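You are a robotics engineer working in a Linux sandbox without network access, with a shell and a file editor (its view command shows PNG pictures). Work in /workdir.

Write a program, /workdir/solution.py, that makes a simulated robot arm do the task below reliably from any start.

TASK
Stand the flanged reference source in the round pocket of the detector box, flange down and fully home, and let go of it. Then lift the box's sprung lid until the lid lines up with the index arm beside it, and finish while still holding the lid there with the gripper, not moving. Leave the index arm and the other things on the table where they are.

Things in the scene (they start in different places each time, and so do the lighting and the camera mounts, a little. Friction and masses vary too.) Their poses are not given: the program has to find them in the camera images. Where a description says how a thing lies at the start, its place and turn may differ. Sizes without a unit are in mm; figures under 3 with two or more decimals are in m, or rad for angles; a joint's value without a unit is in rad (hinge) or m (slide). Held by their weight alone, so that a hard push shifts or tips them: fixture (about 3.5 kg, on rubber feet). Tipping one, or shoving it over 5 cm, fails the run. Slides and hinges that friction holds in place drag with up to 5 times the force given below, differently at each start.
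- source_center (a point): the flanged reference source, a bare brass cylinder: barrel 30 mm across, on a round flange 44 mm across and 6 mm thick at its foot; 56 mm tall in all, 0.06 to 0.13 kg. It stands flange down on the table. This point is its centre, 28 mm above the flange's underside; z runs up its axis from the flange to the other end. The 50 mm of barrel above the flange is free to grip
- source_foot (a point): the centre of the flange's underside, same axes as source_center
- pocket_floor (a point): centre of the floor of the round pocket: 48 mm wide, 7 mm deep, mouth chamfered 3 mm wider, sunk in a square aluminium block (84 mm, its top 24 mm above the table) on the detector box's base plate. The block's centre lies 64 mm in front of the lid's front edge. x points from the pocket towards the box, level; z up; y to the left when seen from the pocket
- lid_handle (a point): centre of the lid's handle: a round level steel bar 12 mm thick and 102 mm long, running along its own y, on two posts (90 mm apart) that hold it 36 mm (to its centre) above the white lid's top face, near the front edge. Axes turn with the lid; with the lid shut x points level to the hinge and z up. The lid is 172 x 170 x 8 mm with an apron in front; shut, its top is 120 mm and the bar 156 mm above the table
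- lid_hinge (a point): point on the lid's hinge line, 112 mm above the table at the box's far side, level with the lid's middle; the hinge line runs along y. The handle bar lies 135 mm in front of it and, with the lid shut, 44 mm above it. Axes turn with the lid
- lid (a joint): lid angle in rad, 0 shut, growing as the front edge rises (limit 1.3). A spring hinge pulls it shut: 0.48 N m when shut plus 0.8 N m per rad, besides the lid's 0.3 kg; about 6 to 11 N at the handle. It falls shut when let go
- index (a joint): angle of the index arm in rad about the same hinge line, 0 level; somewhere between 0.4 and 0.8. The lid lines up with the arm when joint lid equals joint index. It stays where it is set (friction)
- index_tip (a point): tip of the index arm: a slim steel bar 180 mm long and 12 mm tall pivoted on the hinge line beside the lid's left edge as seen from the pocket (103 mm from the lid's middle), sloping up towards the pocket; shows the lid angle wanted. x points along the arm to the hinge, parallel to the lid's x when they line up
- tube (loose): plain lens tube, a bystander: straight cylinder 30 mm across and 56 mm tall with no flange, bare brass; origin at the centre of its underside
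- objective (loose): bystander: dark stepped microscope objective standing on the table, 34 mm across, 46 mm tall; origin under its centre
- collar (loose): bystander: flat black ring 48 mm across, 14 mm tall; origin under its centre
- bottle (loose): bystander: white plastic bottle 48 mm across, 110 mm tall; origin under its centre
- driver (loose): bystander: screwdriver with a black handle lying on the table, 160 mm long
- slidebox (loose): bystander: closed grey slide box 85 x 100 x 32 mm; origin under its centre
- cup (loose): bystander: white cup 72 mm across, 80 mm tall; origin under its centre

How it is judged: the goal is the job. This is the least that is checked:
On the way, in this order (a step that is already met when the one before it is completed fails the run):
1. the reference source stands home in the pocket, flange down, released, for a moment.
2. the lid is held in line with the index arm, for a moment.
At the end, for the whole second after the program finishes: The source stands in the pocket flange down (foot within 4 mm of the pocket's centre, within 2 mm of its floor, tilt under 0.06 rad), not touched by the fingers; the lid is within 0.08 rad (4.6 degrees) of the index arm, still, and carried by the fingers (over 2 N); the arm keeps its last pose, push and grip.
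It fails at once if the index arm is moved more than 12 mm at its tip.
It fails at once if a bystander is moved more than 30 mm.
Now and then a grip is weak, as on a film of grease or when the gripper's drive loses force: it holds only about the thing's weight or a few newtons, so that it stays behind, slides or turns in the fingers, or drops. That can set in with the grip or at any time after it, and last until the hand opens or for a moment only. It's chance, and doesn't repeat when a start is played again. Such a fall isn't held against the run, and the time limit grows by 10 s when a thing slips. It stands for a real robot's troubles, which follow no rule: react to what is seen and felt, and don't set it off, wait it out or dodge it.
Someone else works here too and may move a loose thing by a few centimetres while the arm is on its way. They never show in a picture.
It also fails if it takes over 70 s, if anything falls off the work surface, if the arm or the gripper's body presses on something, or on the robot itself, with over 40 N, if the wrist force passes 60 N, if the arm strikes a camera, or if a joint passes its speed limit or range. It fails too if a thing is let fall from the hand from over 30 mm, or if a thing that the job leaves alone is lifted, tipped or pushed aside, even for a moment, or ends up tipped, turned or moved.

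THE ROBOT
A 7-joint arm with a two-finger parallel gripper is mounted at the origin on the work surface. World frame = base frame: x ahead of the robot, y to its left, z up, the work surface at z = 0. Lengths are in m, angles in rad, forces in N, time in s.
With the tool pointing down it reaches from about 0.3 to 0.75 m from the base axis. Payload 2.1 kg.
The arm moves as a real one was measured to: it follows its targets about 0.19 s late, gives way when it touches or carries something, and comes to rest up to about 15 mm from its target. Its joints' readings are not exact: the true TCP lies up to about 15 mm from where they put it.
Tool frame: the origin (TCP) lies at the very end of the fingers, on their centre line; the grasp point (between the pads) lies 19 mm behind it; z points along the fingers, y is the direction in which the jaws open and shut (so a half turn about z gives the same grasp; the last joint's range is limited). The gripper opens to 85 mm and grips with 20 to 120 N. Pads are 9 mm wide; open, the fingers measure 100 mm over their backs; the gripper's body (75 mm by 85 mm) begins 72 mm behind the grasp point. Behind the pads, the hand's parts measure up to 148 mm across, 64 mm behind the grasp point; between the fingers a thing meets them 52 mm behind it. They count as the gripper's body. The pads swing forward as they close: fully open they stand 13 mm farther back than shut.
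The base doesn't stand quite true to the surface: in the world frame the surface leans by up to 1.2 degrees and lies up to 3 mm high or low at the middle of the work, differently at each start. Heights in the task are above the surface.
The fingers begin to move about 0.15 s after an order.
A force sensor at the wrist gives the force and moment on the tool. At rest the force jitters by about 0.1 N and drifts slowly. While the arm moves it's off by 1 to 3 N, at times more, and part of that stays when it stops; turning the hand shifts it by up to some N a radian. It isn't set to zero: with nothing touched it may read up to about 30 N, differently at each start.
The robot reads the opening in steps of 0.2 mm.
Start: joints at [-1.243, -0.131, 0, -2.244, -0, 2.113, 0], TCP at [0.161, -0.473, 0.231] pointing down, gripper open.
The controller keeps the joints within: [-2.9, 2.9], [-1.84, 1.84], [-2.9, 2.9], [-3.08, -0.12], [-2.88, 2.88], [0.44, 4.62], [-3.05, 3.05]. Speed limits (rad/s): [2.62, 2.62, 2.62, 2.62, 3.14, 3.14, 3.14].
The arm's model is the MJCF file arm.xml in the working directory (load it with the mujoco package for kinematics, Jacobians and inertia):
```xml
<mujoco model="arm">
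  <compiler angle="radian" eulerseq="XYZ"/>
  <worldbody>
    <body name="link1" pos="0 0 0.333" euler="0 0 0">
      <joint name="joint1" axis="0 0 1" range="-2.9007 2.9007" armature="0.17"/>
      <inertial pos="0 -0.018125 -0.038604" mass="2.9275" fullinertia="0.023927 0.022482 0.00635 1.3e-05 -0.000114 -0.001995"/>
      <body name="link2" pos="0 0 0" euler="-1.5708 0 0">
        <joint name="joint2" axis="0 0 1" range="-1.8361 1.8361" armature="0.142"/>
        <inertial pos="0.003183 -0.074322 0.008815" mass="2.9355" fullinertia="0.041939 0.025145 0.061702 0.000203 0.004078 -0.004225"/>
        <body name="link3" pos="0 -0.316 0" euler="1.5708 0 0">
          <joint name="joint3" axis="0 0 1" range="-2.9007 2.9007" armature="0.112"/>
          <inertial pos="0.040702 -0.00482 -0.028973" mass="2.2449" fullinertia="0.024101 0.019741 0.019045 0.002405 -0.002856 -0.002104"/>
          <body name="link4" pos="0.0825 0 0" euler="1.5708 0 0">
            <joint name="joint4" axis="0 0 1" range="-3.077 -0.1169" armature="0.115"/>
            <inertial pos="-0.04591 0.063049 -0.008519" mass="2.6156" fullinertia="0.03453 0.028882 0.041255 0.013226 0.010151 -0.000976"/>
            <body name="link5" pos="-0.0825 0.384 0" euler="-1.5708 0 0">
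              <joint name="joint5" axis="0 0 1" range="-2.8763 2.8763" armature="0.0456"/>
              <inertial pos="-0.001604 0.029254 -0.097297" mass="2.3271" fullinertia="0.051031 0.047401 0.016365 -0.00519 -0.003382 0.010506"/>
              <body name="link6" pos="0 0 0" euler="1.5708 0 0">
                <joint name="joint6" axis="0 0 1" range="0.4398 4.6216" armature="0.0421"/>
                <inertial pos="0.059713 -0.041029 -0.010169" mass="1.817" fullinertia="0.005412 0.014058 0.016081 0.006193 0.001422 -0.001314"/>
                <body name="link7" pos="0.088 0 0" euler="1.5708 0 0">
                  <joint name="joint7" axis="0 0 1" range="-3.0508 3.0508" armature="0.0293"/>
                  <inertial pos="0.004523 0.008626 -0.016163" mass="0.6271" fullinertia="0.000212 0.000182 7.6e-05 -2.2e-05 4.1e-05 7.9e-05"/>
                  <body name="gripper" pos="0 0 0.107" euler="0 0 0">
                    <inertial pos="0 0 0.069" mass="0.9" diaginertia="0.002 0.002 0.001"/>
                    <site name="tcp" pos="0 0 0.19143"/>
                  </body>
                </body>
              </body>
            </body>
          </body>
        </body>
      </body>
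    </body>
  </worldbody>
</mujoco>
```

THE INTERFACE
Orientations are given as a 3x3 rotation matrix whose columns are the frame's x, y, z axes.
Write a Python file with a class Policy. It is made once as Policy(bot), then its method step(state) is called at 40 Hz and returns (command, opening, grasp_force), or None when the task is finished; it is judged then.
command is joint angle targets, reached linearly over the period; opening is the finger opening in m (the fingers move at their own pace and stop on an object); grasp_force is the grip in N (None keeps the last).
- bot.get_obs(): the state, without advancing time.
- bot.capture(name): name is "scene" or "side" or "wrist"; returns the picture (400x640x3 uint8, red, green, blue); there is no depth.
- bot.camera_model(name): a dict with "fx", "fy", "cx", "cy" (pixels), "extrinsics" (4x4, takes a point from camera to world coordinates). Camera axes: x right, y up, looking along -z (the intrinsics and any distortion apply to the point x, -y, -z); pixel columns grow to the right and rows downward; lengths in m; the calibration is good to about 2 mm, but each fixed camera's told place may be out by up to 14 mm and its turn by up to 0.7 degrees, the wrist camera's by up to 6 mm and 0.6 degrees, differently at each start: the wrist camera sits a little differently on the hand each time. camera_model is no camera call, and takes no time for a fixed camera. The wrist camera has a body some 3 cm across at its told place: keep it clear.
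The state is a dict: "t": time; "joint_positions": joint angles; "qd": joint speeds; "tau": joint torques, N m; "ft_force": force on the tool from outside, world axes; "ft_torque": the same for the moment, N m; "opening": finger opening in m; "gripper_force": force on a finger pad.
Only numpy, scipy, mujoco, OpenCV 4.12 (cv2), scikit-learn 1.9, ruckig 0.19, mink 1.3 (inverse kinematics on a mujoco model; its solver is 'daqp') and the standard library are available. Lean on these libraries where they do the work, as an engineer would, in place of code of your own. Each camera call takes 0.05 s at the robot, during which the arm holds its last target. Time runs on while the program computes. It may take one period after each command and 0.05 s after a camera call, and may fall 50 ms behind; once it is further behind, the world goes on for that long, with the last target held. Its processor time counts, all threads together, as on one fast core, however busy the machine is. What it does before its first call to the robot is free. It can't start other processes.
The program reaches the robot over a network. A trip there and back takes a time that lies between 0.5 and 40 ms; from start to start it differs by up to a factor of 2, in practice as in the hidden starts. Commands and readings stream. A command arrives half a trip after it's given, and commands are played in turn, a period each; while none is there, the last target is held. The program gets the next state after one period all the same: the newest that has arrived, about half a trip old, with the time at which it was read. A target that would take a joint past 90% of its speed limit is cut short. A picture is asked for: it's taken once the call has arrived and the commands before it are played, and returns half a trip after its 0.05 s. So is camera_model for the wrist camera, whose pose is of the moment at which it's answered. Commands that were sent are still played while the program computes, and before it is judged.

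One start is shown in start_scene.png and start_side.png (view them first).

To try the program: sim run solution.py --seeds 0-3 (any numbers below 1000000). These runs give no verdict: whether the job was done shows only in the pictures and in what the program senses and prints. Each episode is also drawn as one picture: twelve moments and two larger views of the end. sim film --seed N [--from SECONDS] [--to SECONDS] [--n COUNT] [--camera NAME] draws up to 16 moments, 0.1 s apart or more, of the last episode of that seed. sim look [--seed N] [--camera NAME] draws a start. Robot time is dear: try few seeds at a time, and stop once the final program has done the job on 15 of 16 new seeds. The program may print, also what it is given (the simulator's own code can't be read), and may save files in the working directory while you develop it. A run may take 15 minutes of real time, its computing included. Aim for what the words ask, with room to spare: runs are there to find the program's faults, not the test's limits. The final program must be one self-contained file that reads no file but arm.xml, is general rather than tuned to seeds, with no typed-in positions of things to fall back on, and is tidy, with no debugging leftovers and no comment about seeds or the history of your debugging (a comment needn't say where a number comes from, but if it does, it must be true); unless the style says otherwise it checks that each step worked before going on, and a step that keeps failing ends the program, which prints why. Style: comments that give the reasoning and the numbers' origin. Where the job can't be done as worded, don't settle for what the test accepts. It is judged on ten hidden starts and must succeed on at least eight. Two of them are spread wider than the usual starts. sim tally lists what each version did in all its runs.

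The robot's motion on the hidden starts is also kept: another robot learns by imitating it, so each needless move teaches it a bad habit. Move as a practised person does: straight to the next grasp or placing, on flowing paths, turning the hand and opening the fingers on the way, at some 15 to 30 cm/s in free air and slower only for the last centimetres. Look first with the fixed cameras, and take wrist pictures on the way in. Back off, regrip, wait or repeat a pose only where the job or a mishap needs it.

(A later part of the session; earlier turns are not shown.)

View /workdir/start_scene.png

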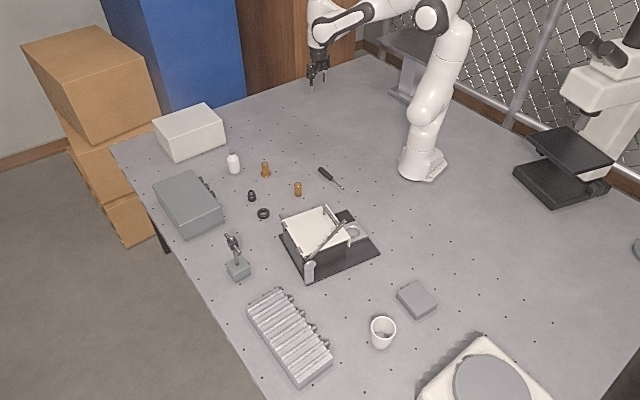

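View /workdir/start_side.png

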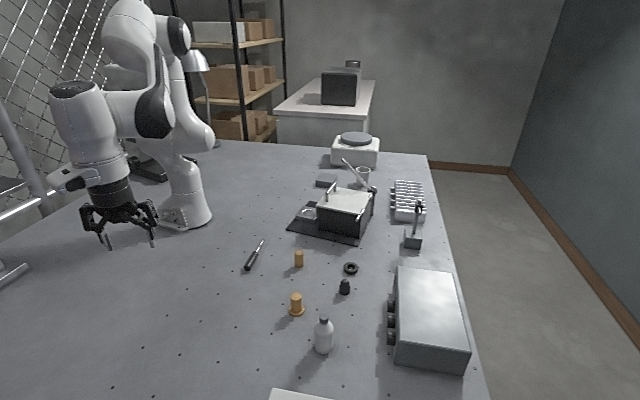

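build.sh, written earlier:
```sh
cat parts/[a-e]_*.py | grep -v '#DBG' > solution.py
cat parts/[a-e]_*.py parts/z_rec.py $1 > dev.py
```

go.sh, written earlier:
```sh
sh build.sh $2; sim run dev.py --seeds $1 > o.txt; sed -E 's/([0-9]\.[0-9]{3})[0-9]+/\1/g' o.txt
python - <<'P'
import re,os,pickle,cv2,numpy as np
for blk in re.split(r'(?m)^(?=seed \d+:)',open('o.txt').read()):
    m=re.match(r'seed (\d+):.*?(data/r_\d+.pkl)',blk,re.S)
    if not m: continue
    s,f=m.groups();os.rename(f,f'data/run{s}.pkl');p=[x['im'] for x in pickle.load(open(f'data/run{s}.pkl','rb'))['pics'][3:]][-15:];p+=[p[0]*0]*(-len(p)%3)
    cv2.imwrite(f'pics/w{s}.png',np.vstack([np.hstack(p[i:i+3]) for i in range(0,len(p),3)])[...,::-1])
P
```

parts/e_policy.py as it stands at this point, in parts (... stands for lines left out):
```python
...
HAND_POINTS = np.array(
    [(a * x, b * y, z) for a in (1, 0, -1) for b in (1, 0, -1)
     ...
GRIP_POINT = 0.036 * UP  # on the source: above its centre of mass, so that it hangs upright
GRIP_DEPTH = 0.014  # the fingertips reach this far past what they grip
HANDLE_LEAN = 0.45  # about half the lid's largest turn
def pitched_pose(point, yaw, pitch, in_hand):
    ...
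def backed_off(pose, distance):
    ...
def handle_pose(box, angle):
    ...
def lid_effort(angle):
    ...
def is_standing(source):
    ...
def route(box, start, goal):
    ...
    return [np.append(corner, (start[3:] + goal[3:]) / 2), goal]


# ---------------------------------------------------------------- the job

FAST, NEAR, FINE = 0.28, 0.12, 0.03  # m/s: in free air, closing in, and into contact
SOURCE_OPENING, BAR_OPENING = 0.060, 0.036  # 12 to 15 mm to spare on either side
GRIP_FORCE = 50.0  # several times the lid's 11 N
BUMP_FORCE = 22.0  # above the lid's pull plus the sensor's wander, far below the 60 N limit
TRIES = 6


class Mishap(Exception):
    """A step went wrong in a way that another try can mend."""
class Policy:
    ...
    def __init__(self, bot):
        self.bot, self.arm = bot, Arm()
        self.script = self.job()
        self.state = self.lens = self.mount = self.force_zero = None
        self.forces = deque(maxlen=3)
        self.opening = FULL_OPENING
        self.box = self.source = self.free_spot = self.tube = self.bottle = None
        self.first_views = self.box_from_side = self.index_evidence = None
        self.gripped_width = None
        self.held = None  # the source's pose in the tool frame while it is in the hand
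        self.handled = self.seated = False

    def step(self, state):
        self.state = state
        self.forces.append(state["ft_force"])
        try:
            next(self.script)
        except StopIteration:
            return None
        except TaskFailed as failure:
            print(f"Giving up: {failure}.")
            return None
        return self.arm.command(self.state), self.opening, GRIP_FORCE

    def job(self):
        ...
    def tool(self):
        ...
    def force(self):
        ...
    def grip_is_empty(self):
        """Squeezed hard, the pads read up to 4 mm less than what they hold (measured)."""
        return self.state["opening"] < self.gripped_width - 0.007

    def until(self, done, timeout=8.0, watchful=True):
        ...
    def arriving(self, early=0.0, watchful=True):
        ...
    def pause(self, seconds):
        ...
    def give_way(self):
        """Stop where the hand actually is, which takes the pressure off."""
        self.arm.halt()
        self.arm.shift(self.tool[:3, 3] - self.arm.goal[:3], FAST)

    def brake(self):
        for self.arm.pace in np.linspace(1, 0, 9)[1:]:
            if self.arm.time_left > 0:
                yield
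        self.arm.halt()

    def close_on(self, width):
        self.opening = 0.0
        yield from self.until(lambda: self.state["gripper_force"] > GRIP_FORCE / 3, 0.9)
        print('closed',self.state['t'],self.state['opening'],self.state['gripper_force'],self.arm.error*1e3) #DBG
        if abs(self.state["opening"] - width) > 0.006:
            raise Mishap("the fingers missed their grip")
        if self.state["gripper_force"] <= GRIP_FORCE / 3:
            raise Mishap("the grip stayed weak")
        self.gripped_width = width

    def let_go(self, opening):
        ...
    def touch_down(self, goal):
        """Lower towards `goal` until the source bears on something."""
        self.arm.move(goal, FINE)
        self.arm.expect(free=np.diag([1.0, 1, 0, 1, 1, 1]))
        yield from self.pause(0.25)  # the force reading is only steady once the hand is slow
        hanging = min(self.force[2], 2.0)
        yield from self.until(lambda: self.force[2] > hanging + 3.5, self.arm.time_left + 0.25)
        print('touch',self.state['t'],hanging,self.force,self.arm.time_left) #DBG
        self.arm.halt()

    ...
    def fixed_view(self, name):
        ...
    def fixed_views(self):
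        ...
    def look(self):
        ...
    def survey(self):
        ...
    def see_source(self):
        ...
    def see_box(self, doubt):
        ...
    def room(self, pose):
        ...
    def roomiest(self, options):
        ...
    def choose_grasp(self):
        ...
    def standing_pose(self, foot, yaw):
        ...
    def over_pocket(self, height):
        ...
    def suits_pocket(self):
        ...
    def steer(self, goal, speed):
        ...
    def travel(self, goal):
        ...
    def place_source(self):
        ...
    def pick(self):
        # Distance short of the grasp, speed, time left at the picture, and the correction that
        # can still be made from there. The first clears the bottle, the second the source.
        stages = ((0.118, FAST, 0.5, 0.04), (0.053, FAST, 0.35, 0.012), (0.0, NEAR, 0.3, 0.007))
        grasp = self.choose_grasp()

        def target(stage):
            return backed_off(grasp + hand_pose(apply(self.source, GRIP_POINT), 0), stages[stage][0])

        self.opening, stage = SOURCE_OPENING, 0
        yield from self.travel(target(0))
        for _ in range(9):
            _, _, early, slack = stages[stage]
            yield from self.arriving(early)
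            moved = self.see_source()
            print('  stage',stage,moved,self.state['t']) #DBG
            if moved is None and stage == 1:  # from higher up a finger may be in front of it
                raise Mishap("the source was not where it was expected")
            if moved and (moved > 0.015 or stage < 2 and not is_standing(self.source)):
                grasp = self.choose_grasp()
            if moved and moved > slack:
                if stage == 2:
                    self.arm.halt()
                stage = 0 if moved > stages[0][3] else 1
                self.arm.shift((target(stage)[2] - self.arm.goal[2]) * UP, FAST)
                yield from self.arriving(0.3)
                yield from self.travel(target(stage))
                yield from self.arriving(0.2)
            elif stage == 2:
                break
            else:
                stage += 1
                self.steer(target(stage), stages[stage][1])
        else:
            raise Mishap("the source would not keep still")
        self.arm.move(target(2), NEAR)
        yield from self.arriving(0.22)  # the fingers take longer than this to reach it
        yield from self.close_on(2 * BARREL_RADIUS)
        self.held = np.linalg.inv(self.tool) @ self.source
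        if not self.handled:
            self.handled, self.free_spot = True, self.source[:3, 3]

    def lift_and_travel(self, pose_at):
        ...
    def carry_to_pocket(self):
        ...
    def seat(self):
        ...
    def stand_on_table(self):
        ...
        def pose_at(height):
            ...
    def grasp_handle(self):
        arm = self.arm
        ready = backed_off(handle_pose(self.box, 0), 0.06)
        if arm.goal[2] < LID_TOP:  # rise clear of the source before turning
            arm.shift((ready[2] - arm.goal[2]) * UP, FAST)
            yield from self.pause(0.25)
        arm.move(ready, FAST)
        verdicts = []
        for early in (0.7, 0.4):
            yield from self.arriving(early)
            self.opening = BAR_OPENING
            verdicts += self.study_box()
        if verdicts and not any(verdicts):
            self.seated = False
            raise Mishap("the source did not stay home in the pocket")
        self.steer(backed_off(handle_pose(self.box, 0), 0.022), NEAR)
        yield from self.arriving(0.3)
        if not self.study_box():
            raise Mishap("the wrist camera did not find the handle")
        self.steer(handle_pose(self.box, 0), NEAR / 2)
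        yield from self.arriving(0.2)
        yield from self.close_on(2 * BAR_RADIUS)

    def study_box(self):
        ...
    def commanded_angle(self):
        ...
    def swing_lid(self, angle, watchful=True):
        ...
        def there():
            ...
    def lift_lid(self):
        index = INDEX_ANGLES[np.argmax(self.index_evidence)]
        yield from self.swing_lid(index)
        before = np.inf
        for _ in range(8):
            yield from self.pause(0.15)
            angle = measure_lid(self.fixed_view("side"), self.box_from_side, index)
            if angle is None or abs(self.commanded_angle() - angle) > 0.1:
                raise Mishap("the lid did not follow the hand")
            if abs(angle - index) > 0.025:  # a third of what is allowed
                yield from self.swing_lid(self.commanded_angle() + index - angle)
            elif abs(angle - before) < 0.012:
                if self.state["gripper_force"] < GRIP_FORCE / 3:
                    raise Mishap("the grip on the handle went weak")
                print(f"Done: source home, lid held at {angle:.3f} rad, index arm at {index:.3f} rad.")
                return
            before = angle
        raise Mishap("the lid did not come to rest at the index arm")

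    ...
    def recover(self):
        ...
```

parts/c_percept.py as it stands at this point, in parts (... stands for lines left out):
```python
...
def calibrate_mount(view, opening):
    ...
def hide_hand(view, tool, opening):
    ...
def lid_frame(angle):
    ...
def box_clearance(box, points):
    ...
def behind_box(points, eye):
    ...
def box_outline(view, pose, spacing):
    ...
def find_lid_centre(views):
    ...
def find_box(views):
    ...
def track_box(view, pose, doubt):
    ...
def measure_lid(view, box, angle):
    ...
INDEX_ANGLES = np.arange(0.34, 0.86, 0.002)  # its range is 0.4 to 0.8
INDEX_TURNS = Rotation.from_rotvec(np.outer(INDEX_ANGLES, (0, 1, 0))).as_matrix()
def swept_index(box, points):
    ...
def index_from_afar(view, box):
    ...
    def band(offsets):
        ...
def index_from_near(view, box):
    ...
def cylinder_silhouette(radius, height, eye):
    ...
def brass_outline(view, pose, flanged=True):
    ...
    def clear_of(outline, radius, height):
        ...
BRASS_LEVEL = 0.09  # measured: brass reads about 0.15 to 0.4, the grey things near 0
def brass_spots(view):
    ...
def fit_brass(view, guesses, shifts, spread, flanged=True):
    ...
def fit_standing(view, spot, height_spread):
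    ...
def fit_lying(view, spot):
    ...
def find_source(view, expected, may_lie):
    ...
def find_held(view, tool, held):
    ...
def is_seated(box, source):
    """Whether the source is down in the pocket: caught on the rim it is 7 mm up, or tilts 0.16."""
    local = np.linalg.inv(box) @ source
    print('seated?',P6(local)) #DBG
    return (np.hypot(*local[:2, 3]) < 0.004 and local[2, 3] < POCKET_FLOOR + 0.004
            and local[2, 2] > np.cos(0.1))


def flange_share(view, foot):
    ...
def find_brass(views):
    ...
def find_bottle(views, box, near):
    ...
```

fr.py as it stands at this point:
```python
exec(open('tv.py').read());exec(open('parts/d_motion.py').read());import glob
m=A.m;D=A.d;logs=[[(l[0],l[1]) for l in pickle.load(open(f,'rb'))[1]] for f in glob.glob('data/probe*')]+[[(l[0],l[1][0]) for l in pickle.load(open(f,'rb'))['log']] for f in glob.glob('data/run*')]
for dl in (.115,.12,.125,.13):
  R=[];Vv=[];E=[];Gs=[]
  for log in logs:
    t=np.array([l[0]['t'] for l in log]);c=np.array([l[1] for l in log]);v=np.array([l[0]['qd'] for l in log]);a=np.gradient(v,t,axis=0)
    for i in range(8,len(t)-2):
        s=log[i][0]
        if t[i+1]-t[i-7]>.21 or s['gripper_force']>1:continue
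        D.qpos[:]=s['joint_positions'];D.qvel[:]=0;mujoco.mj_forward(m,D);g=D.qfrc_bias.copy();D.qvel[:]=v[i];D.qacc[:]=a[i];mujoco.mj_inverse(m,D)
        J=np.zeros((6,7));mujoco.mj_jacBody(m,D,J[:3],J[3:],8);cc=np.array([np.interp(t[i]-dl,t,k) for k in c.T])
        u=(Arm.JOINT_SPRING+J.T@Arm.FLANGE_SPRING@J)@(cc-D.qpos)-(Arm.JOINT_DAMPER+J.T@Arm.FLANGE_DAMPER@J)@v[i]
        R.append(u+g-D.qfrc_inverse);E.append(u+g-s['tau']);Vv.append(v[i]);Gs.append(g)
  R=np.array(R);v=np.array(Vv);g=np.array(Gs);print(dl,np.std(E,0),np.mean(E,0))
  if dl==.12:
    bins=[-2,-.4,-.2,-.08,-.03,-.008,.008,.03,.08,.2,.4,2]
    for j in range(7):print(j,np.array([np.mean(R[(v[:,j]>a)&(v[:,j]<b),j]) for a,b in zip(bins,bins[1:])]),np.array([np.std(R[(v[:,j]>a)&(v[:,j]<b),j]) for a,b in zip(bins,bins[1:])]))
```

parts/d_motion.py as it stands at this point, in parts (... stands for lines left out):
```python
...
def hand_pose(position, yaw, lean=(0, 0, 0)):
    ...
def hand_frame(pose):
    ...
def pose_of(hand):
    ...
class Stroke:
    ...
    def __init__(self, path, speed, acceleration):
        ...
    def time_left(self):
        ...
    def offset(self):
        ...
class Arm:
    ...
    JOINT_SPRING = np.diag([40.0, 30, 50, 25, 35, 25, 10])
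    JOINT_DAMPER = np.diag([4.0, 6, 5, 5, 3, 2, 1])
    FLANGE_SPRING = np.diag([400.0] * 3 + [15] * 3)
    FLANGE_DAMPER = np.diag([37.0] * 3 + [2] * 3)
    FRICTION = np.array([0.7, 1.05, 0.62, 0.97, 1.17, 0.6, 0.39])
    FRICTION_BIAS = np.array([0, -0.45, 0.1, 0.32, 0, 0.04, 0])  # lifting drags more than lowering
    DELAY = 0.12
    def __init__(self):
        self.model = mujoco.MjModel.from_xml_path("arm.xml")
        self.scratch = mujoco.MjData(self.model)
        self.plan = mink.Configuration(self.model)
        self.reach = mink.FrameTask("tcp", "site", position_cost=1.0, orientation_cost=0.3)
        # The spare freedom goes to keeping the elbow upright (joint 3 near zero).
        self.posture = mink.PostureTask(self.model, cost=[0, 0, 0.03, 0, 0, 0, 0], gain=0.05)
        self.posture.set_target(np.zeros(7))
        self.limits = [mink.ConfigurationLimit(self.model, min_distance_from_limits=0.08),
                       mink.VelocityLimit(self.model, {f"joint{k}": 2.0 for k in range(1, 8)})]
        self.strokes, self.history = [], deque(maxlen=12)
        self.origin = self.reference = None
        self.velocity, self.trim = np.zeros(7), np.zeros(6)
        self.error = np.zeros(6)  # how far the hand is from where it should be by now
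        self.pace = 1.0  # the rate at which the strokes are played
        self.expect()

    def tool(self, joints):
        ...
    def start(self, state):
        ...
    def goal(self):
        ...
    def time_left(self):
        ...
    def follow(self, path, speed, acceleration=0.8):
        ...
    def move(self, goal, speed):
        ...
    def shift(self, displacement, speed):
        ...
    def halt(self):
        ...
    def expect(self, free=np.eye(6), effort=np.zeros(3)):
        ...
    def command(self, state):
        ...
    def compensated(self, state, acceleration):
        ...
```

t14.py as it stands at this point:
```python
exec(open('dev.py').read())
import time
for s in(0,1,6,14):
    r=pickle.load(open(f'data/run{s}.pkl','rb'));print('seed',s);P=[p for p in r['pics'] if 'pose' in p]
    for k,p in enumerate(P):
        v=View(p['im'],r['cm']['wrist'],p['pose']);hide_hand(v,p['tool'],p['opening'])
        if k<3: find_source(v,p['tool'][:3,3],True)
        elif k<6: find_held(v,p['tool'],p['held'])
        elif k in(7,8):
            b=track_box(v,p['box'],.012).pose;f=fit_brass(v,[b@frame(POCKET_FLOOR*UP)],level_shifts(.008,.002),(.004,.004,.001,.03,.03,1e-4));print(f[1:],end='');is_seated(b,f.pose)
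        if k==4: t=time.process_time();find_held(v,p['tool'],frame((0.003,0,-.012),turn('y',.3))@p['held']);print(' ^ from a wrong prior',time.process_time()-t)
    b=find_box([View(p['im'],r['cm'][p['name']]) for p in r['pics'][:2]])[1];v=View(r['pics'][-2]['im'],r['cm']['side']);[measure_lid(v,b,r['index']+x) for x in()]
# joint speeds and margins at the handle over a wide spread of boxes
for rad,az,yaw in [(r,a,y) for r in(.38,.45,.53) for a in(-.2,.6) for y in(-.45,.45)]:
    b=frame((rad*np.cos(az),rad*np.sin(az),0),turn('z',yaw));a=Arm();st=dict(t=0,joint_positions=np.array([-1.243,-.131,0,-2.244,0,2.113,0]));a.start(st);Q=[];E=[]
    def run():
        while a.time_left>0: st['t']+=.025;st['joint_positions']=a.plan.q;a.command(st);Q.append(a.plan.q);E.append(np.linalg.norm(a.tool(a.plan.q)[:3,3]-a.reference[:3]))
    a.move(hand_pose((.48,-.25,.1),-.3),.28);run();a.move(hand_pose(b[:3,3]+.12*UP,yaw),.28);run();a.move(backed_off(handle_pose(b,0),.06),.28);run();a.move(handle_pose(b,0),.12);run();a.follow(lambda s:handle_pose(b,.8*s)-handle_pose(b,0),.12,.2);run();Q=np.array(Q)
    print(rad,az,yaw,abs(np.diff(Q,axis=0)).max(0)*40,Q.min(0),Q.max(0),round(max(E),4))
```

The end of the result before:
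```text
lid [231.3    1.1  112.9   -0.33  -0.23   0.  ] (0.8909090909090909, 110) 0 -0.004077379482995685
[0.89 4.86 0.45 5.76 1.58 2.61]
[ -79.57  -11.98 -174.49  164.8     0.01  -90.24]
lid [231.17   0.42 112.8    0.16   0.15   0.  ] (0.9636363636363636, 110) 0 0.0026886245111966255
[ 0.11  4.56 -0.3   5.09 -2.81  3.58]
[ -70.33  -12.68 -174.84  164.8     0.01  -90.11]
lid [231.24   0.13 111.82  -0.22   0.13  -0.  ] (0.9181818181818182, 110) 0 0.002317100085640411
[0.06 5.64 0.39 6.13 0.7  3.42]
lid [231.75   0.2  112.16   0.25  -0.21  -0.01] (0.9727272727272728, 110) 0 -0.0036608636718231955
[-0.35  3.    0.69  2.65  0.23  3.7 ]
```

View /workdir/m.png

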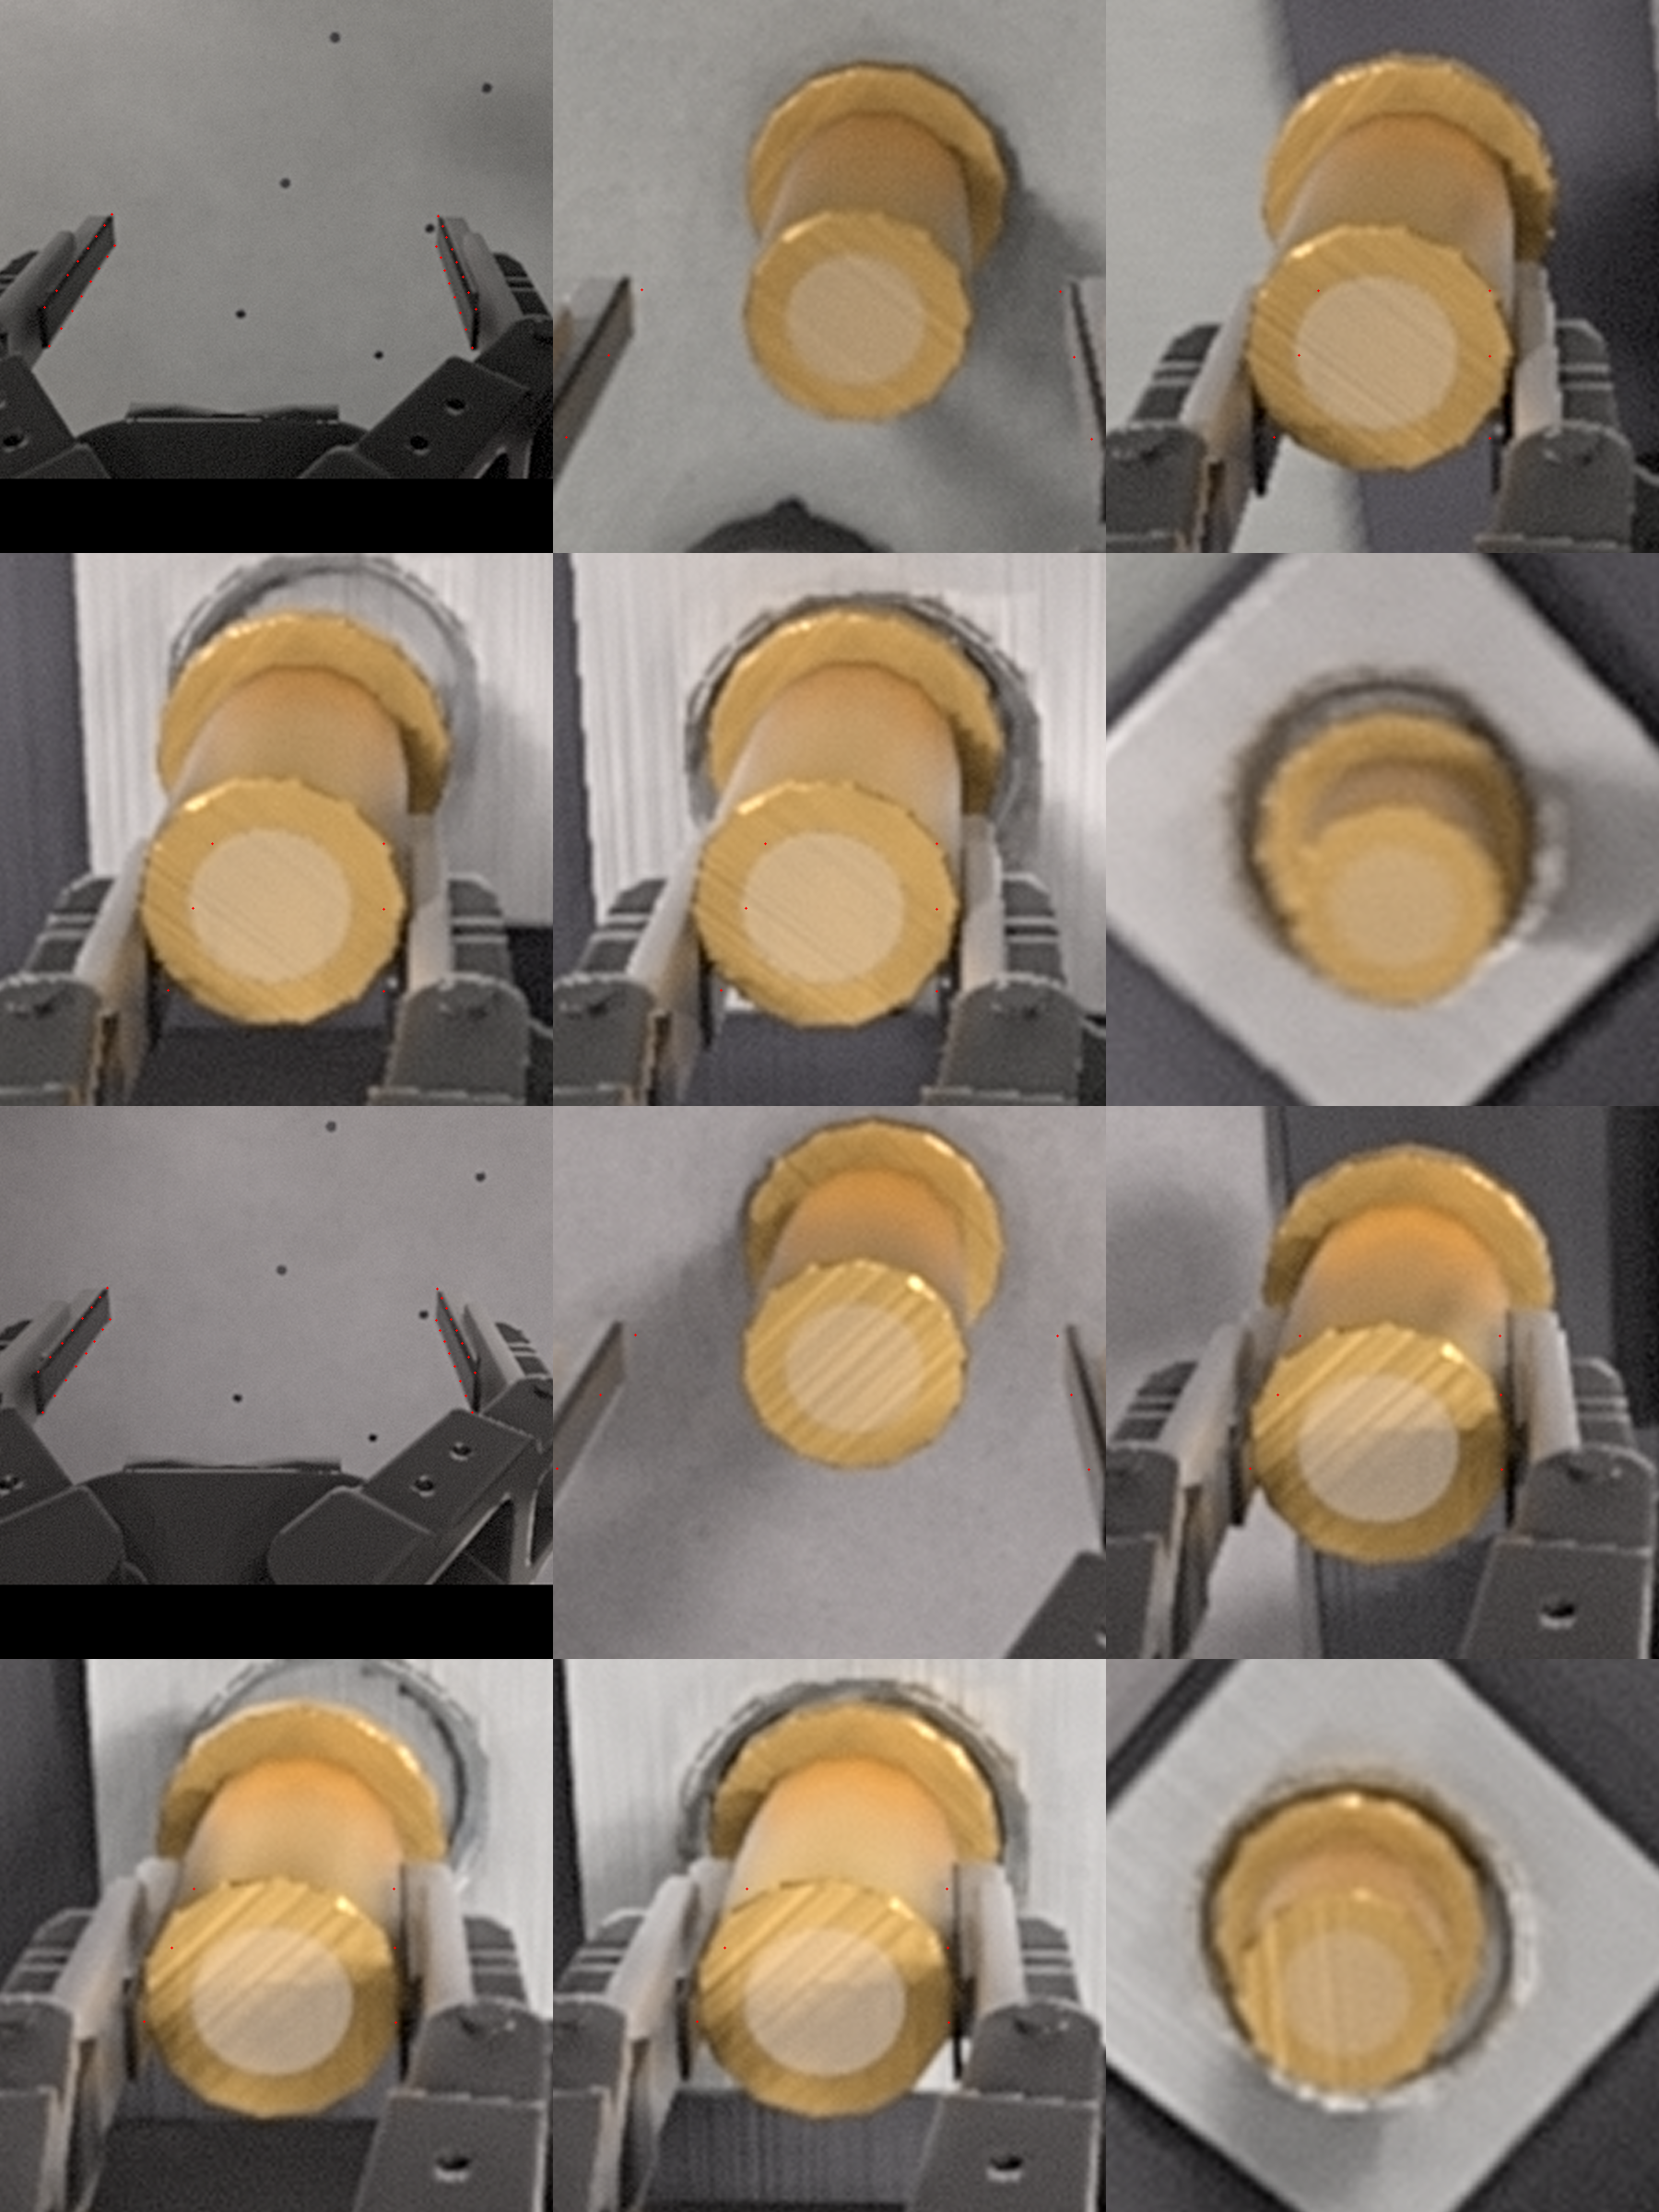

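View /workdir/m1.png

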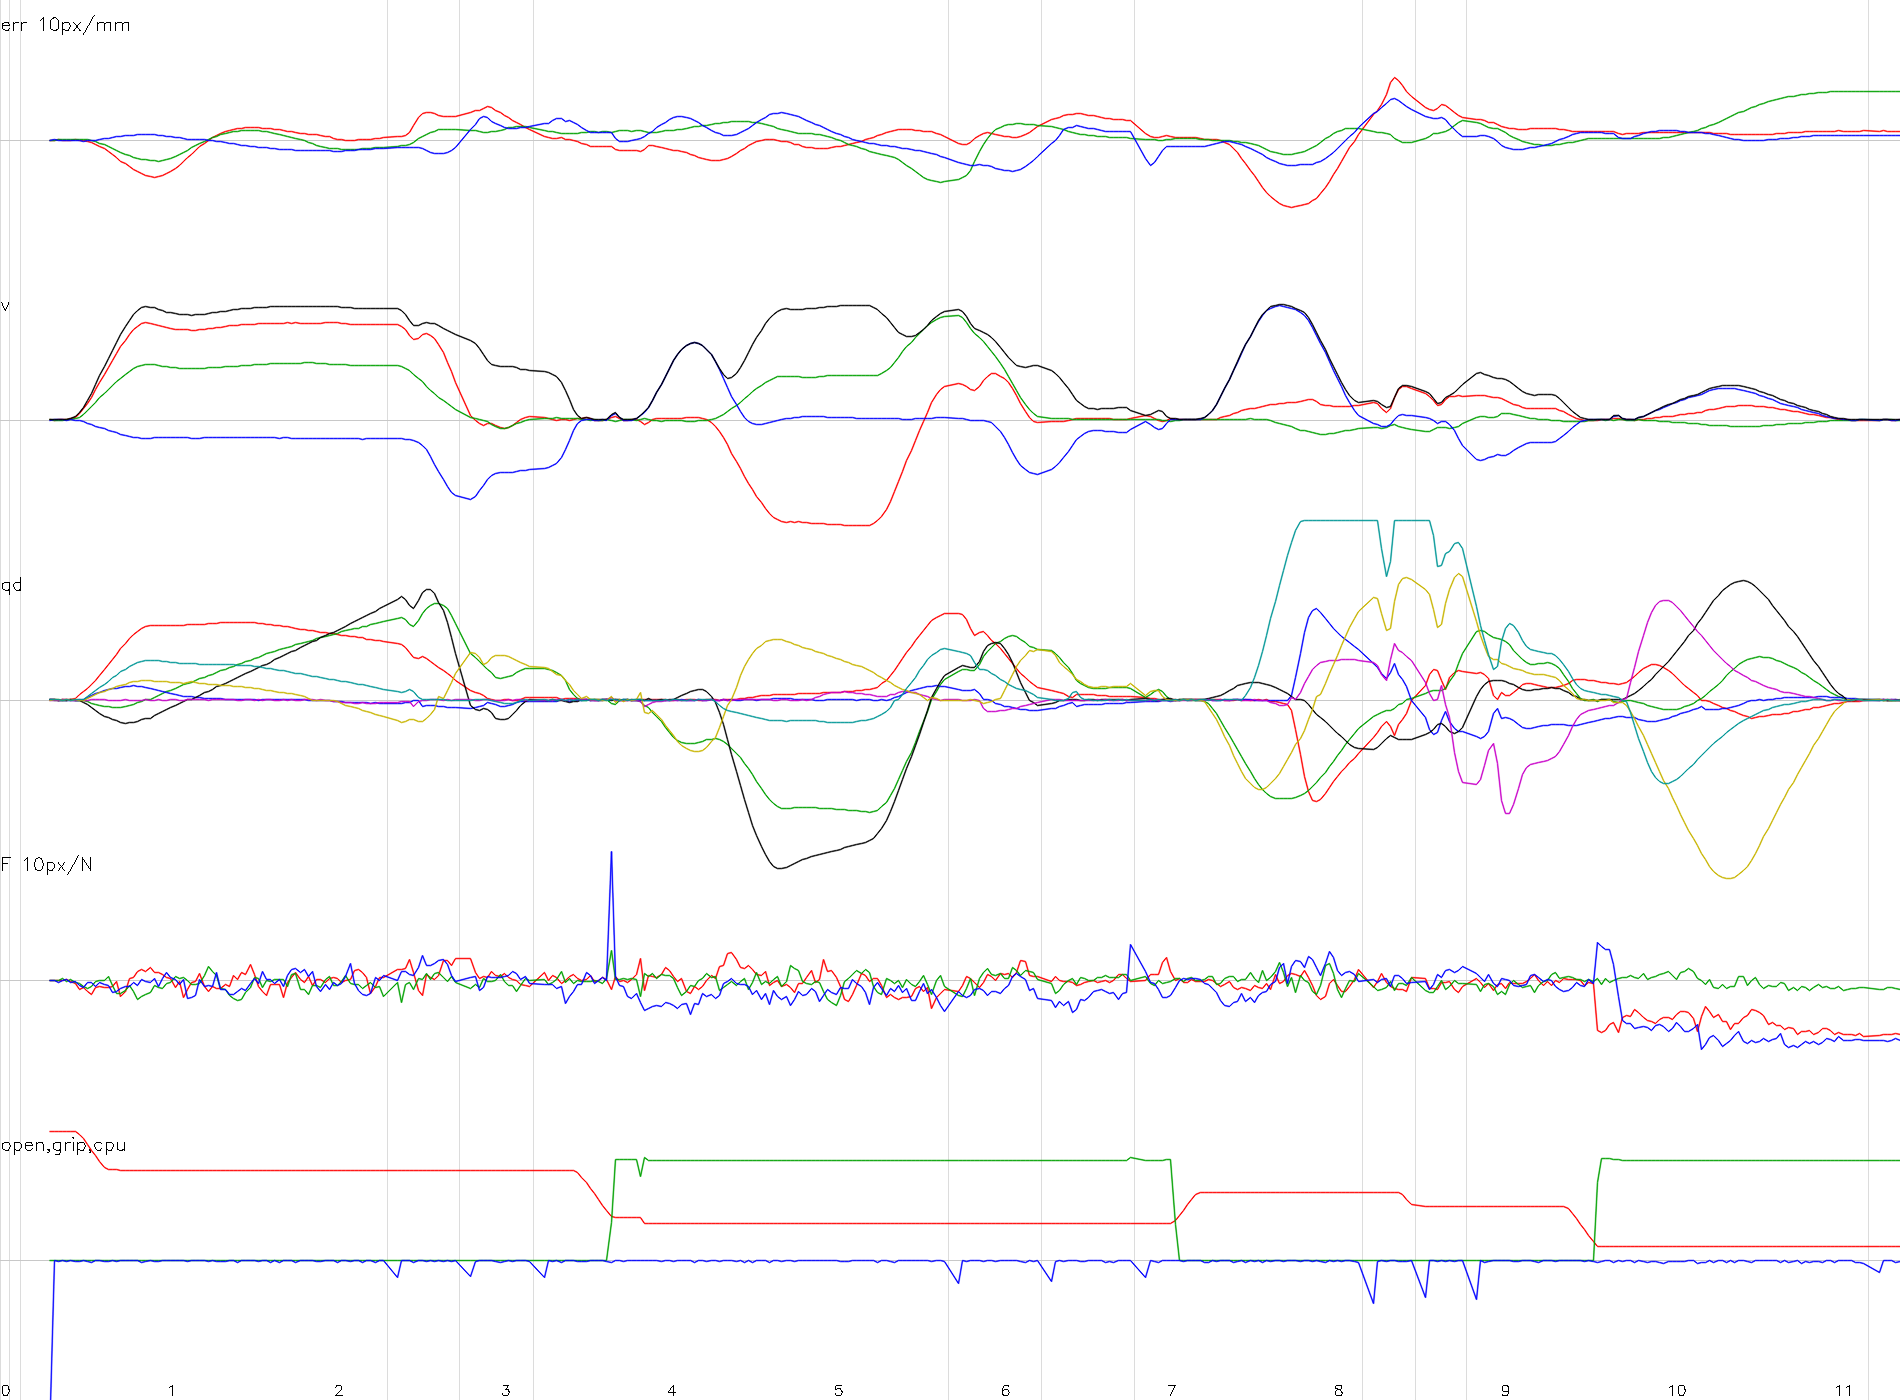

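```bash
cd /workdir; python - <<'E'
s=open('parts/e_policy.py').read()
def R(a,b,n=1):
    global s
    assert s.count(a)>=1,a
    s=s.replace(a,b)
R("GRIP_FORCE = 50.0  # several times the lid's 11 N","SOURCE_GRIP, BAR_GRIP = 30.0, 50.0  # N: many times the source's 1.3 N and the lid's 11 N")
R("self.opening = FULL_OPENING","self.opening, self.grip = FULL_OPENING, SOURCE_GRIP")
R("GRIP_FORCE","self.grip")
R("def close_on(self, width):\n        self.opening = 0.0","def close_on(self, width, grip):\n        self.opening, self.grip = 0.0, grip")
R("close_on(2 * BARREL_RADIUS)","close_on(2 * BARREL_RADIUS, SOURCE_GRIP)");R("close_on(2 * BAR_RADIUS)","close_on(2 * BAR_RADIUS, BAR_GRIP)")
R('''"""Lower towards `goal` until the source bears on something."""''','''"""Lower until the source bears on something. `goal` lies a few mm deeper than that,
        which the soft arm turns into a push of a few N."""''')
R(''' #DBG
        self.arm.halt()
''',''' #DBG
        self.arm.expect(free=np.zeros((6, 6)))  # let the chamfer guide it
''')
R('''        yield from self.swing_lid(index)
''','''        yield from self.swing_lid(index - 0.015)  # measured: it rises that much more than is read
''')
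R("> 0.025:  # a third of what is allowed","> 0.03:  # well inside the 0.08 that counts as in line")
R('''        """Squeezed hard, the pads read up to 4 mm less than what they hold (measured)."""
        return self.state["opening"] < self.gripped_width - 0.007''','''        """The pads can read 5 mm less than what they hold, but empty they shut altogether."""
        return self.state["opening"] < self.gripped_width - 0.008''')
open('parts/e_policy.py','w').write(s)
s=open('parts/c_percept.py').read()
R("< 0.004 and local[2, 3] < POCKET_FLOOR + 0.004","< 0.0045 and local[2, 3] < POCKET_FLOOR + 0.005")
open('parts/c_percept.py','w').write(s)
s=open('parts/d_motion.py').read()
R("0, 0, 0.03, 0, 0, 0, 0], gain=0.05","0, 0, 0.07, 0, 0, 0, 0], gain=0.005")
open('parts/d_motion.py','w').write(s)
E
sh build.sh; sed -i 's/for a in(-.2,.6) for y in(-.45,.45)/for a in(-.15,.62) for y in(-.38,.38)/' t14.py; python t14.py | tail -12
cat > inj_lie.py <<'E'
_Q=Policy
class Policy(_Q):
    done=False
    def carry_to_pocket(s):
        if not s.done:
            s.done=True;g=s.arm.goal;s.arm.shift(.012*UP,NEAR)
            sg=1 if int(s.bot.pics[0]['im'].sum())%2 else -1
            s.arm.move(pitched_pose(g[:3]+.012*UP,g[3],-.95,np.zeros(3)),FAST);yield from s.arriving()
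            s.opening=.07;s.arm.expect();yield from s.pause(.6);s.arm.shift(.09*UP,FAST);yield from s.arriving(.3);s.arm.move(g+hand_pose(.08*UP,0),FAST);yield from s.arriving();s.opening=0;yield from s.pause(2)
        yield from super().carry_to_pocket()
E
cat > inj_stay.py <<'E'
_Q=Policy
class Policy(_Q):
    a=b=None
    def step(s,st):
        r=super().step(st)
        if r is None: return r
        t=s.state['t']
        if s.held is not None and s.a is None: s.a=t
        if s.seated and s.gripped_width and s.b is None and s.commanded_angle()>.12: s.b=t
        if s.a and t<s.a+.4: return r[0],.033,r[2]
        if s.b and t<s.b+.75: return r[0],.07,r[2]
        return r
E
sh go.sh 15 inj_lie.py | grep -v '^box\|^index\|in pocket'; sh go.sh 2 inj_stay.py | grep -v '^box\|^index\|in pocket'
```

```text
0.38 -0.15 -0.38 [0.5 0.7 0.3 1.1 0.4 1.2 1.3] [-1.2 -0.5  0.  -2.9 -0.   1.6 -0.2] [-0.2  0.3  0.2 -1.7  0.3  3.1  1.7] 0.0
0.38 -0.15 0.38 [0.5 0.6 0.1 1.  1.1 1.  1.1] [-1.2 -0.5  0.  -2.8 -0.1  1.7 -0.5] [ 0.   0.2  0.1 -1.7  0.8  2.9  1.3] 0.0
0.38 0.62 -0.38 [1.  1.  1.3 0.8 2.  1.1 1.3] [-1.2 -0.8  0.  -3.  -0.   2.  -0.2] [ 0.6  0.2  0.8 -2.2  1.3  3.2  2. ] 0.0101
0.38 0.62 0.38 [0.7 0.7 0.3 1.1 0.4 1.2 1.3] [-1.2 -0.5  0.  -2.9 -0.   1.6 -0.2] [ 0.6  0.3  0.2 -1.7  0.3  3.1  1.7] 0.0
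0.45 -0.15 -0.38 [0.5 0.7 0.2 1.3 0.2 1.3 1.4] [-1.2 -0.3  0.  -2.7 -0.   1.5 -0.2] [-0.2  0.5  0.2 -1.3  0.1  3.   1.7] 0.0
0.45 -0.15 0.38 [0.5 0.7 0.1 1.2 1.1 1.1 1.2] [-1.2 -0.3  0.  -2.6 -0.1  1.6 -0.5] [ 0.   0.5  0.1 -1.4  0.7  2.9  1.3] 0.0
0.45 0.62 -0.38 [2.  0.5 1.8 0.8 2.  1.2 1.9] [-1.2 -0.4 -0.2 -2.9 -0.7  1.9 -0.2] [ 0.6  0.2  0.4 -2.   0.5  3.2  3. ] 0.0017
0.45 0.62 0.38 [0.7 0.7 0.2 1.3 0.2 1.3 1.4] [-1.2 -0.3  0.  -2.7 -0.   1.5 -0.2] [ 0.6  0.5  0.2 -1.3  0.1  3.   1.7] 0.0
0.53 -0.15 -0.38 [0.5 0.6 0.1 1.3 0.1 1.3 1.5] [-1.2 -0.1 -0.  -2.4 -0.   1.8 -0.2] [-0.2  0.6  0.  -1.3  0.1  3.   1.7] 0.0
0.53 -0.15 0.38 [0.5 0.7 0.1 1.3 1.  1.3 1.2] [-1.2 -0.1 -0.  -2.4 -0.1  1.7 -0.5] [ 0.   0.6  0.  -1.2  0.6  2.8  1.2] 0.0
0.53 0.62 -0.38 [0.6 0.5 0.7 0.9 2.  1.2 1.8] [-1.2 -0.2 -0.1 -2.6 -0.7  1.9 -0.2] [ 0.6  0.3  0.1 -1.7  0.5  3.1  3. ] 0.0023
0.53 0.62 0.38 [0.6 0.6 0.1 1.3 0.1 1.3 1.5] [-1.2 -0.1  0.  -2.5 -0.   1.8 -0.2] [ 0.6  0.6  0.1 -1.3  0.1  3.   1.7] 0.0
seed 15: ran (36.68 s, 0.48 s of it while the program computed)
  peaks (forces smoothed over 0.04 s; joint_speed as a share of its limit): {'wrist_N': 11.95, 'joint_speed': 0.89}
  printed:
    bottle 0.281
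    src [ 433.3 -333.     1.1   -1.5   -0.9    0. ] (0.915, 59) (0.603, 63)
      stage 0 0.014 1.55
    src [ 431.8 -334.9    0.8   -1.2   -1.5    0. ] (1.0, 62) (0.542, 70)
      stage 1 0.002 1.966
    src [ 432.4 -334.2   -2.4   -1.1   -1.5    0. ] (1.0, 67) (0.5, 70)
      stage 2 0.000 2.433
    closed 2.833 0.029 17.335 [ 0.  -0.5  0.  -2.3  2.   1.4]
    At 6.7 s the grip slipped.
    src [ 427.5 -338.1   18.6 -178.5   80.8  -26.1] (0.819, 72) (0.514, 70)
    seated? [ 151.7 -452.2   22.1 -178.5   80.8   -9.9]
    src [ 386.5 -321.9    7.8  179.9   82.1  162.5] (0.35, 80) (0.557, 70)
    src [ 538.7 -359.8   30.4 -180.    82.8  141.7] (0.563, 55) (0.8, 70)
      stage 0 None 8.283
    src [ 441.5 -336.1   16.4 -179.7   81.7  -27.5] (0.714, 77) (0.457, 70)
      stage 1 0.014 8.708
    src [ 410.7 -314.6   -9.3    1.6   -0.9   -0. ] (0.371, 78) (0.442, 70)
    src [ 530.  -344.8   20.8  180.    81.6  142.8] (0.258, 58) (0.442, 70)
      stage 1 None 9.066
    At 9.1 s the source was not where it was expected.
    src [ 437.9 -337.6   17.4 -179.1   81.7  -27.3] (0.730, 78) (0.428, 70)
    seated? [ 161.6 -448.9   21.  -179.1   81.7  -11.2]
    src [ 436.9 -336.9   13.3 -179.7   81.5  -27.6] (0.714, 77) (0.5, 70)
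      stage 0 0.001 10.516
    src [ 440.7 -336.9   16.1  180.    81.4  -27.9] (0.76, 75) (0.4, 70)
      stage 1 0.003 10.933
    src [ 434.6 -332.3   15.5  180.    81.7  144.3] (0.68, 50) (0.171, 70)
      stage 2 0.063 11.4
    src [ 407.7 -308.3   14.5 -180.    81.7  128.4] (0.307, 78) (0.485, 70)
      stage 0 None 13.016
    src [ 428.4 -332.9   21.2  179.8   82.   -28.7] (0.632, 68) (0.291, 48)
    src [ 511.5 -336.5   22.9  179.8   82.   115.5] (0.142, 56) (0.512, 41)
      stage 1 None 13.425
    At 13.4 s the source was not where it was expected.
    src [ 575.2 -346.3   21.3  179.7   81.8   51.5] (0.4, 35) (0.360, 61)
    src [ 423.  -337.4   13.7  179.1   82.3  -29.1] (0.925, 80) (0.485, 70)
    seated? [ 147.2 -452.8   17.2  179.1   82.3  -13. ]
    src [ 562.3 -389.5    4.3    0.7    0.4    0. ] (0.516, 62) (0.514, 70)
      stage 0 None 15.316
      stage 1 None 15.725
    At 15.7 s the source was not where it was expected.
    src [ 436.9 -330.4   13.3 -179.5   81.4  -27.5] (0.766, 77) (0.457, 70)
    seated? [ 158.6 -442.2   16.9 -179.5   81.4  -11.3]
    src [ 413.9 -319.1  -15.2   -0.2   -0.1   -0. ] (0.376, 77) (0.485, 70)
    src [ 572.2 -375.9  -11.     0.1   -0.1   -0. ] (0.635, 74) (0.968, 64)
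      stage 0 None 17.108
    src [ 449.5 -334.9   13.  -179.6   82.   -28.3] (0.671, 76) (0.485, 70)
      stage 1 0.013 17.525
    src [ 437.8 -330.3   13.   178.1   82.   -29.5] (0.767, 73) (0.2, 70)
      stage 1 0.012 17.866
    src [ 432.7 -329.6   16.4  179.9   82.3  -48.9] (0.364, 74) (0.2, 70)
    src [ 496.9 -345.3   24.3  179.9   82.1  155.1] (0.230, 52) (0.314, 70)
      stage 1 None 18.108
    At 18.1 s the source was not where it was expected.
    src [ 436.8 -333.3   15.4 -179.8   81.2  -27.5] (0.766, 77) (0.457, 70)
    seated? [ 159.3 -445.1   19.  -179.8   81.2  -11.4]
    src [ 436.4 -333.3   14.2  179.5   81.4  -28.3] (0.743, 78) (0.428, 70)
      stage 0 0.000 19.566
    src [ 439.8 -332.7   13.3  179.9   81.8  -27.7] (0.763, 76) (0.428, 70)
      stage 1 0.003 19.975
    src [ 437.6 -331.1   14.9  177.9   81.8  -29.7] (0.729, 74) (0.157, 70)
      stage 2 0.002 20.466
    closed 20.866 0.029 10.757 [ -4.3  -6.7   3.8  -6.5   3.4 -10.2]
    held [  19.3    7.9   32.8 -177.5  -20.5  179.2] (0.410, 39)
    touch 24.233 2.0 [-1.1  0.1  8.2] 0.838
    src [ 399.9 -313.2   -7.2    0.1    0.    -0. ] (0.971, 35) (0.770, 48)
      stage 0 0.038 26.225
    src [ 403.3 -315.3    2.5   -0.     0.1   -0. ] (0.771, 35) (0.604, 48)
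      stage 1 0.003 26.666
    src [ 395.  -304.9   -6.7   -0.1    2.4   -0. ] (0.56, 50) (0.437, 48)
      stage 2 None 27.058
    closed 27.458 0.029 14.815 [  4.8  -6.3   4.3 -30.5 -43.   11.4]
    held [  3.6   0.4  21.7 177.    4.6 -28.3] (0.94, 50)
    box 29.67 [413.1 133.1   1.7  -0.3   0.6 -15.2] (0.730, 182) [-14.4 -80.3  90.5] [ 0.1  1.4 -3.3]
    held [  4.1   0.5  22.  176.7   4.8 -28.3] (0.979, 48)
    box 30.2 [411.8 127.1   0.5   0.3   0.6 -15.1] (0.793, 160) [-2.   7.8 76.3] [-0.8 -1.8 -4.4]
    touch 30.675 2.0 [-0.4 -0.3  6.7] 0.546
    held [  4.    0.7  22.4 176.6   4.9 -28.3] (0.854, 48)
    box 30.73 [412.2 128.    1.9   0.6   0.4 -15. ] (0.855, 145) [-4.2 -4.5 48.5] [3.3 3.8 2.1]
    seated? [-2.2 -5.4 25.7 -1.6  0.7 27.4]
    not home
    held [  4.    0.9  22.4 176.4   4.8 -28.3] (0.875, 48)
    box 31.3 [412.4 128.1   1.7   0.7   0.2 -15. ] (0.864, 148) [-1.7 -1.  43.9] [0.  1.  1.1]
    touch 32.075 -0.359 [-0.4 -0.5  7.4] 0.296
    held [  4.6   0.8  23.  176.5   5.2 -28.3] (0.937, 48)
    box 32.14 [412.3 127.9   2.    0.7   0.3 -15.2] (0.809, 147) [-0.5  1.3 42.6] [-1.4  0.3  1.8]
    seated? [ 2.1  0.  19.4 -1.6  0.2 28.3]
    box 33.53 [407.9 129.5   2.2   1.    0.4 -17. ] (0.736, 269) [ 36.6 -34.5 176. ] [11.8 29.3 20.5]
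    index 0.644 0.499
    seated? [ 1.5  0.4 16.9 -0.2 -1.   0. ]
    box 33.83 [409.4 128.1  -2.1   0.1  -0.8 -16.9] (0.825, 280) [ 49.4 -49.2 174.7] [30.8 34.1 24. ]
    index 0.628 0.637
    seated? [ 1.5  0.3 17.1  0.8  2.  -0. ]
    box 34.17 [418.9 132.2   2.   -0.3  -2.2 -16.6] (0.683, 193) [100.3 -27.5 203. ] [-8.  22.1 -9.6]
    index 0.658 0.512
    seated? [ 0.1 -1.  16.9  0.1 -0.  -0. ]
    closed 35.366 -0.0 3.944 [ -0.5  -3.4  -7.5 -31.5  -7.9 -24.7]
    At 35.4 s the fingers missed their grip.
    Giving up: 6 tries went wrong, the last because the fingers missed their grip.
    data/r_101054208.pkl
seed 15 drawn, picture: /workdir/pics/film_37_15.png
1 run
seed 2: ran (20.75 s, 0.12 s of it while the program computed)
  peaks (forces smoothed over 0.04 s; joint_speed as a share of its limit): {'wrist_N': 17.36, 'joint_speed': 0.68}; upsets: ['source was moved 19 mm at 1.8 s']
  printed:
    bottle 0.789
    src [ 583.3 -416.2   -1.     0.2   -0.2   -0. ] (0.972, 72) (0.557, 70)
      stage 0 0.034 1.966
    src [ 581.4 -416.7    0.3    0.1   -0.5   -0. ] (0.984, 65) (0.385, 70)
      stage 1 0.002 2.408
    src [ 582.1 -415.4   -0.4    0.3   -0.2    0. ] (0.910, 67) (0.457, 70)
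      stage 2 0.001 2.85
    closed 3.275 0.028 30.119 [-0.8  1.1  1.4 -1.  -0.8 -3. ]
    At 4.0 s the grip slipped.
    src [ 581.2 -417.8    1.     0.1   -0.3   -0. ] (0.920, 63) (0.457, 70)
    seated? [ 276.8 -488.7    3.4    0.1   -0.3   13.6]
    src [ 581.1 -417.7    1.4    0.1   -0.3   -0. ] (0.967, 62) (0.4, 70)
      stage 0 8.739e-05 5.183
    src [ 582.8 -417.7   -4.4   -0.2    0.9   -0. ] (0.953, 64) (0.5, 70)
      stage 1 0.002 5.591
    src [ 583.6 -416.8   -1.7   -0.2    0.2   -0. ] (0.926, 68) (0.585, 70)
      stage 2 0.000 6.108
    closed 6.533 0.028 30.346 [ 0.4  0.9  0.8  0.7 -0.5 -4. ]
    held [  1.1   0.6  21.3 179.7  -0.5   9.4] (0.907, 54)
    box 9.2 [426.7 108.1   7.6   1.   -0.  -13.4] (0.885, 149) [ -7.3 -74.5  89.1] [ 1.6  1.7 -2.4]
    held [  1.4   0.6  21.4 179.8  -0.3   9.4] (0.907, 54)
    box 9.73 [427.8 108.3   7.    1.1   0.3 -13.4] (0.956, 161) [-4.4 -0.  73.2] [ 1.8  0.5 -1.7]
    touch 10.758 -1.687 [ 0.3 -0.1 -1.2] 0.0
    held [  1.4   0.7  21.8 179.7  -0.3   9.4] (0.888, 54)
    box 10.82 [427.8 109.1   5.6   1.3   0.5 -13.3] (0.945, 148) [-1.5  0.6 34.5] [ 0.1 -0.1  0.3]
    seated? [ 0.  -0.6 12.7 -1.4 -0.5 -9.7]
    box 12.19 [428.2 106.4   6.7   0.3  -0.7 -13.9] (0.912, 298) [ 38.3  -3.3 194. ] [ 0.6  0.6 -0.4]
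    index 0.634 0.739
    seated? [-2.3  1.2 17.1  0.6 -0.3 -0. ]
    box 12.5 [427.  105.4   6.   -0.1  -1.1 -13.1] (0.880, 292) [ 61.3  -7.5 193.2] [ 4.9 -0.4  1.5]
    index 0.644 0.813
    seated? [-2.6  0.9 16.9  0.7  0.8 -0. ]
    box 12.82 [428.1 107.5   5.2   0.3  -1.2 -13.5] (0.912, 275) [ 80.3  -9.  186.5] [ 2.2  2.1 -0.9]
    index 0.636 0.735
    seated? [-2.6  0.8 16.9  0.5  1.1 -0. ]
    closed 13.516 0.010 20.274 [0.5 0.3 1.4 1.3 0.6 1.3]
    lid [232.3  -0.3 109.6  -1.4  40.   -0.9] (0.254, 110) 0.634 0.698
    At 15.4 s the lid did not follow the hand.
    box 15.95 [428.1 101.2   4.   -0.1  -1.4 -13.7] (0.863, 220) [127.2   7.4 198.5] [12.9 -3.5 14.8]
    index 0.520 0.638
    seated? [-4.8  0.3 16.7 -0.1  2.7 -0. ]
    box 16.27 [430.4 102.5   4.8  -0.5  -2.2 -13.9] (0.805, 277) [118.9   6.7 213. ] [ 0.4 -4.8 -3.3]
    index 0.618 0.867
    seated? [-4.   0.8 16.9  0.7  3.   0. ]
    box 16.61 [427.5 106.8   4.   -0.1  -1.6 -13.5] (0.880, 276) [ 85.7  -5.7 188.2] [ -9.   -5.3 -12.8]
    index 0.640 0.713
    seated? [-2.6  0.8 17.1  0.6  1.5 -0. ]
    closed 17.308 0.010 19.310 [ 1.4  1.9  0.1  2.1 10.8  5.5]
    lid [230.   -0.5 112.1   0.1  36.5   0.1] (0.836, 110) 0.634 0.636
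    lid [230.   -0.5 112.2   0.1  36.5   0.1] (0.854, 110) 0.634 0.636
    Done: source home, lid held at 0.637 rad, index arm at 0.634 rad.
    data/r_101071767.pkl
seed 2 drawn, picture: /workdir/pics/film_38_2.png
1 run
```

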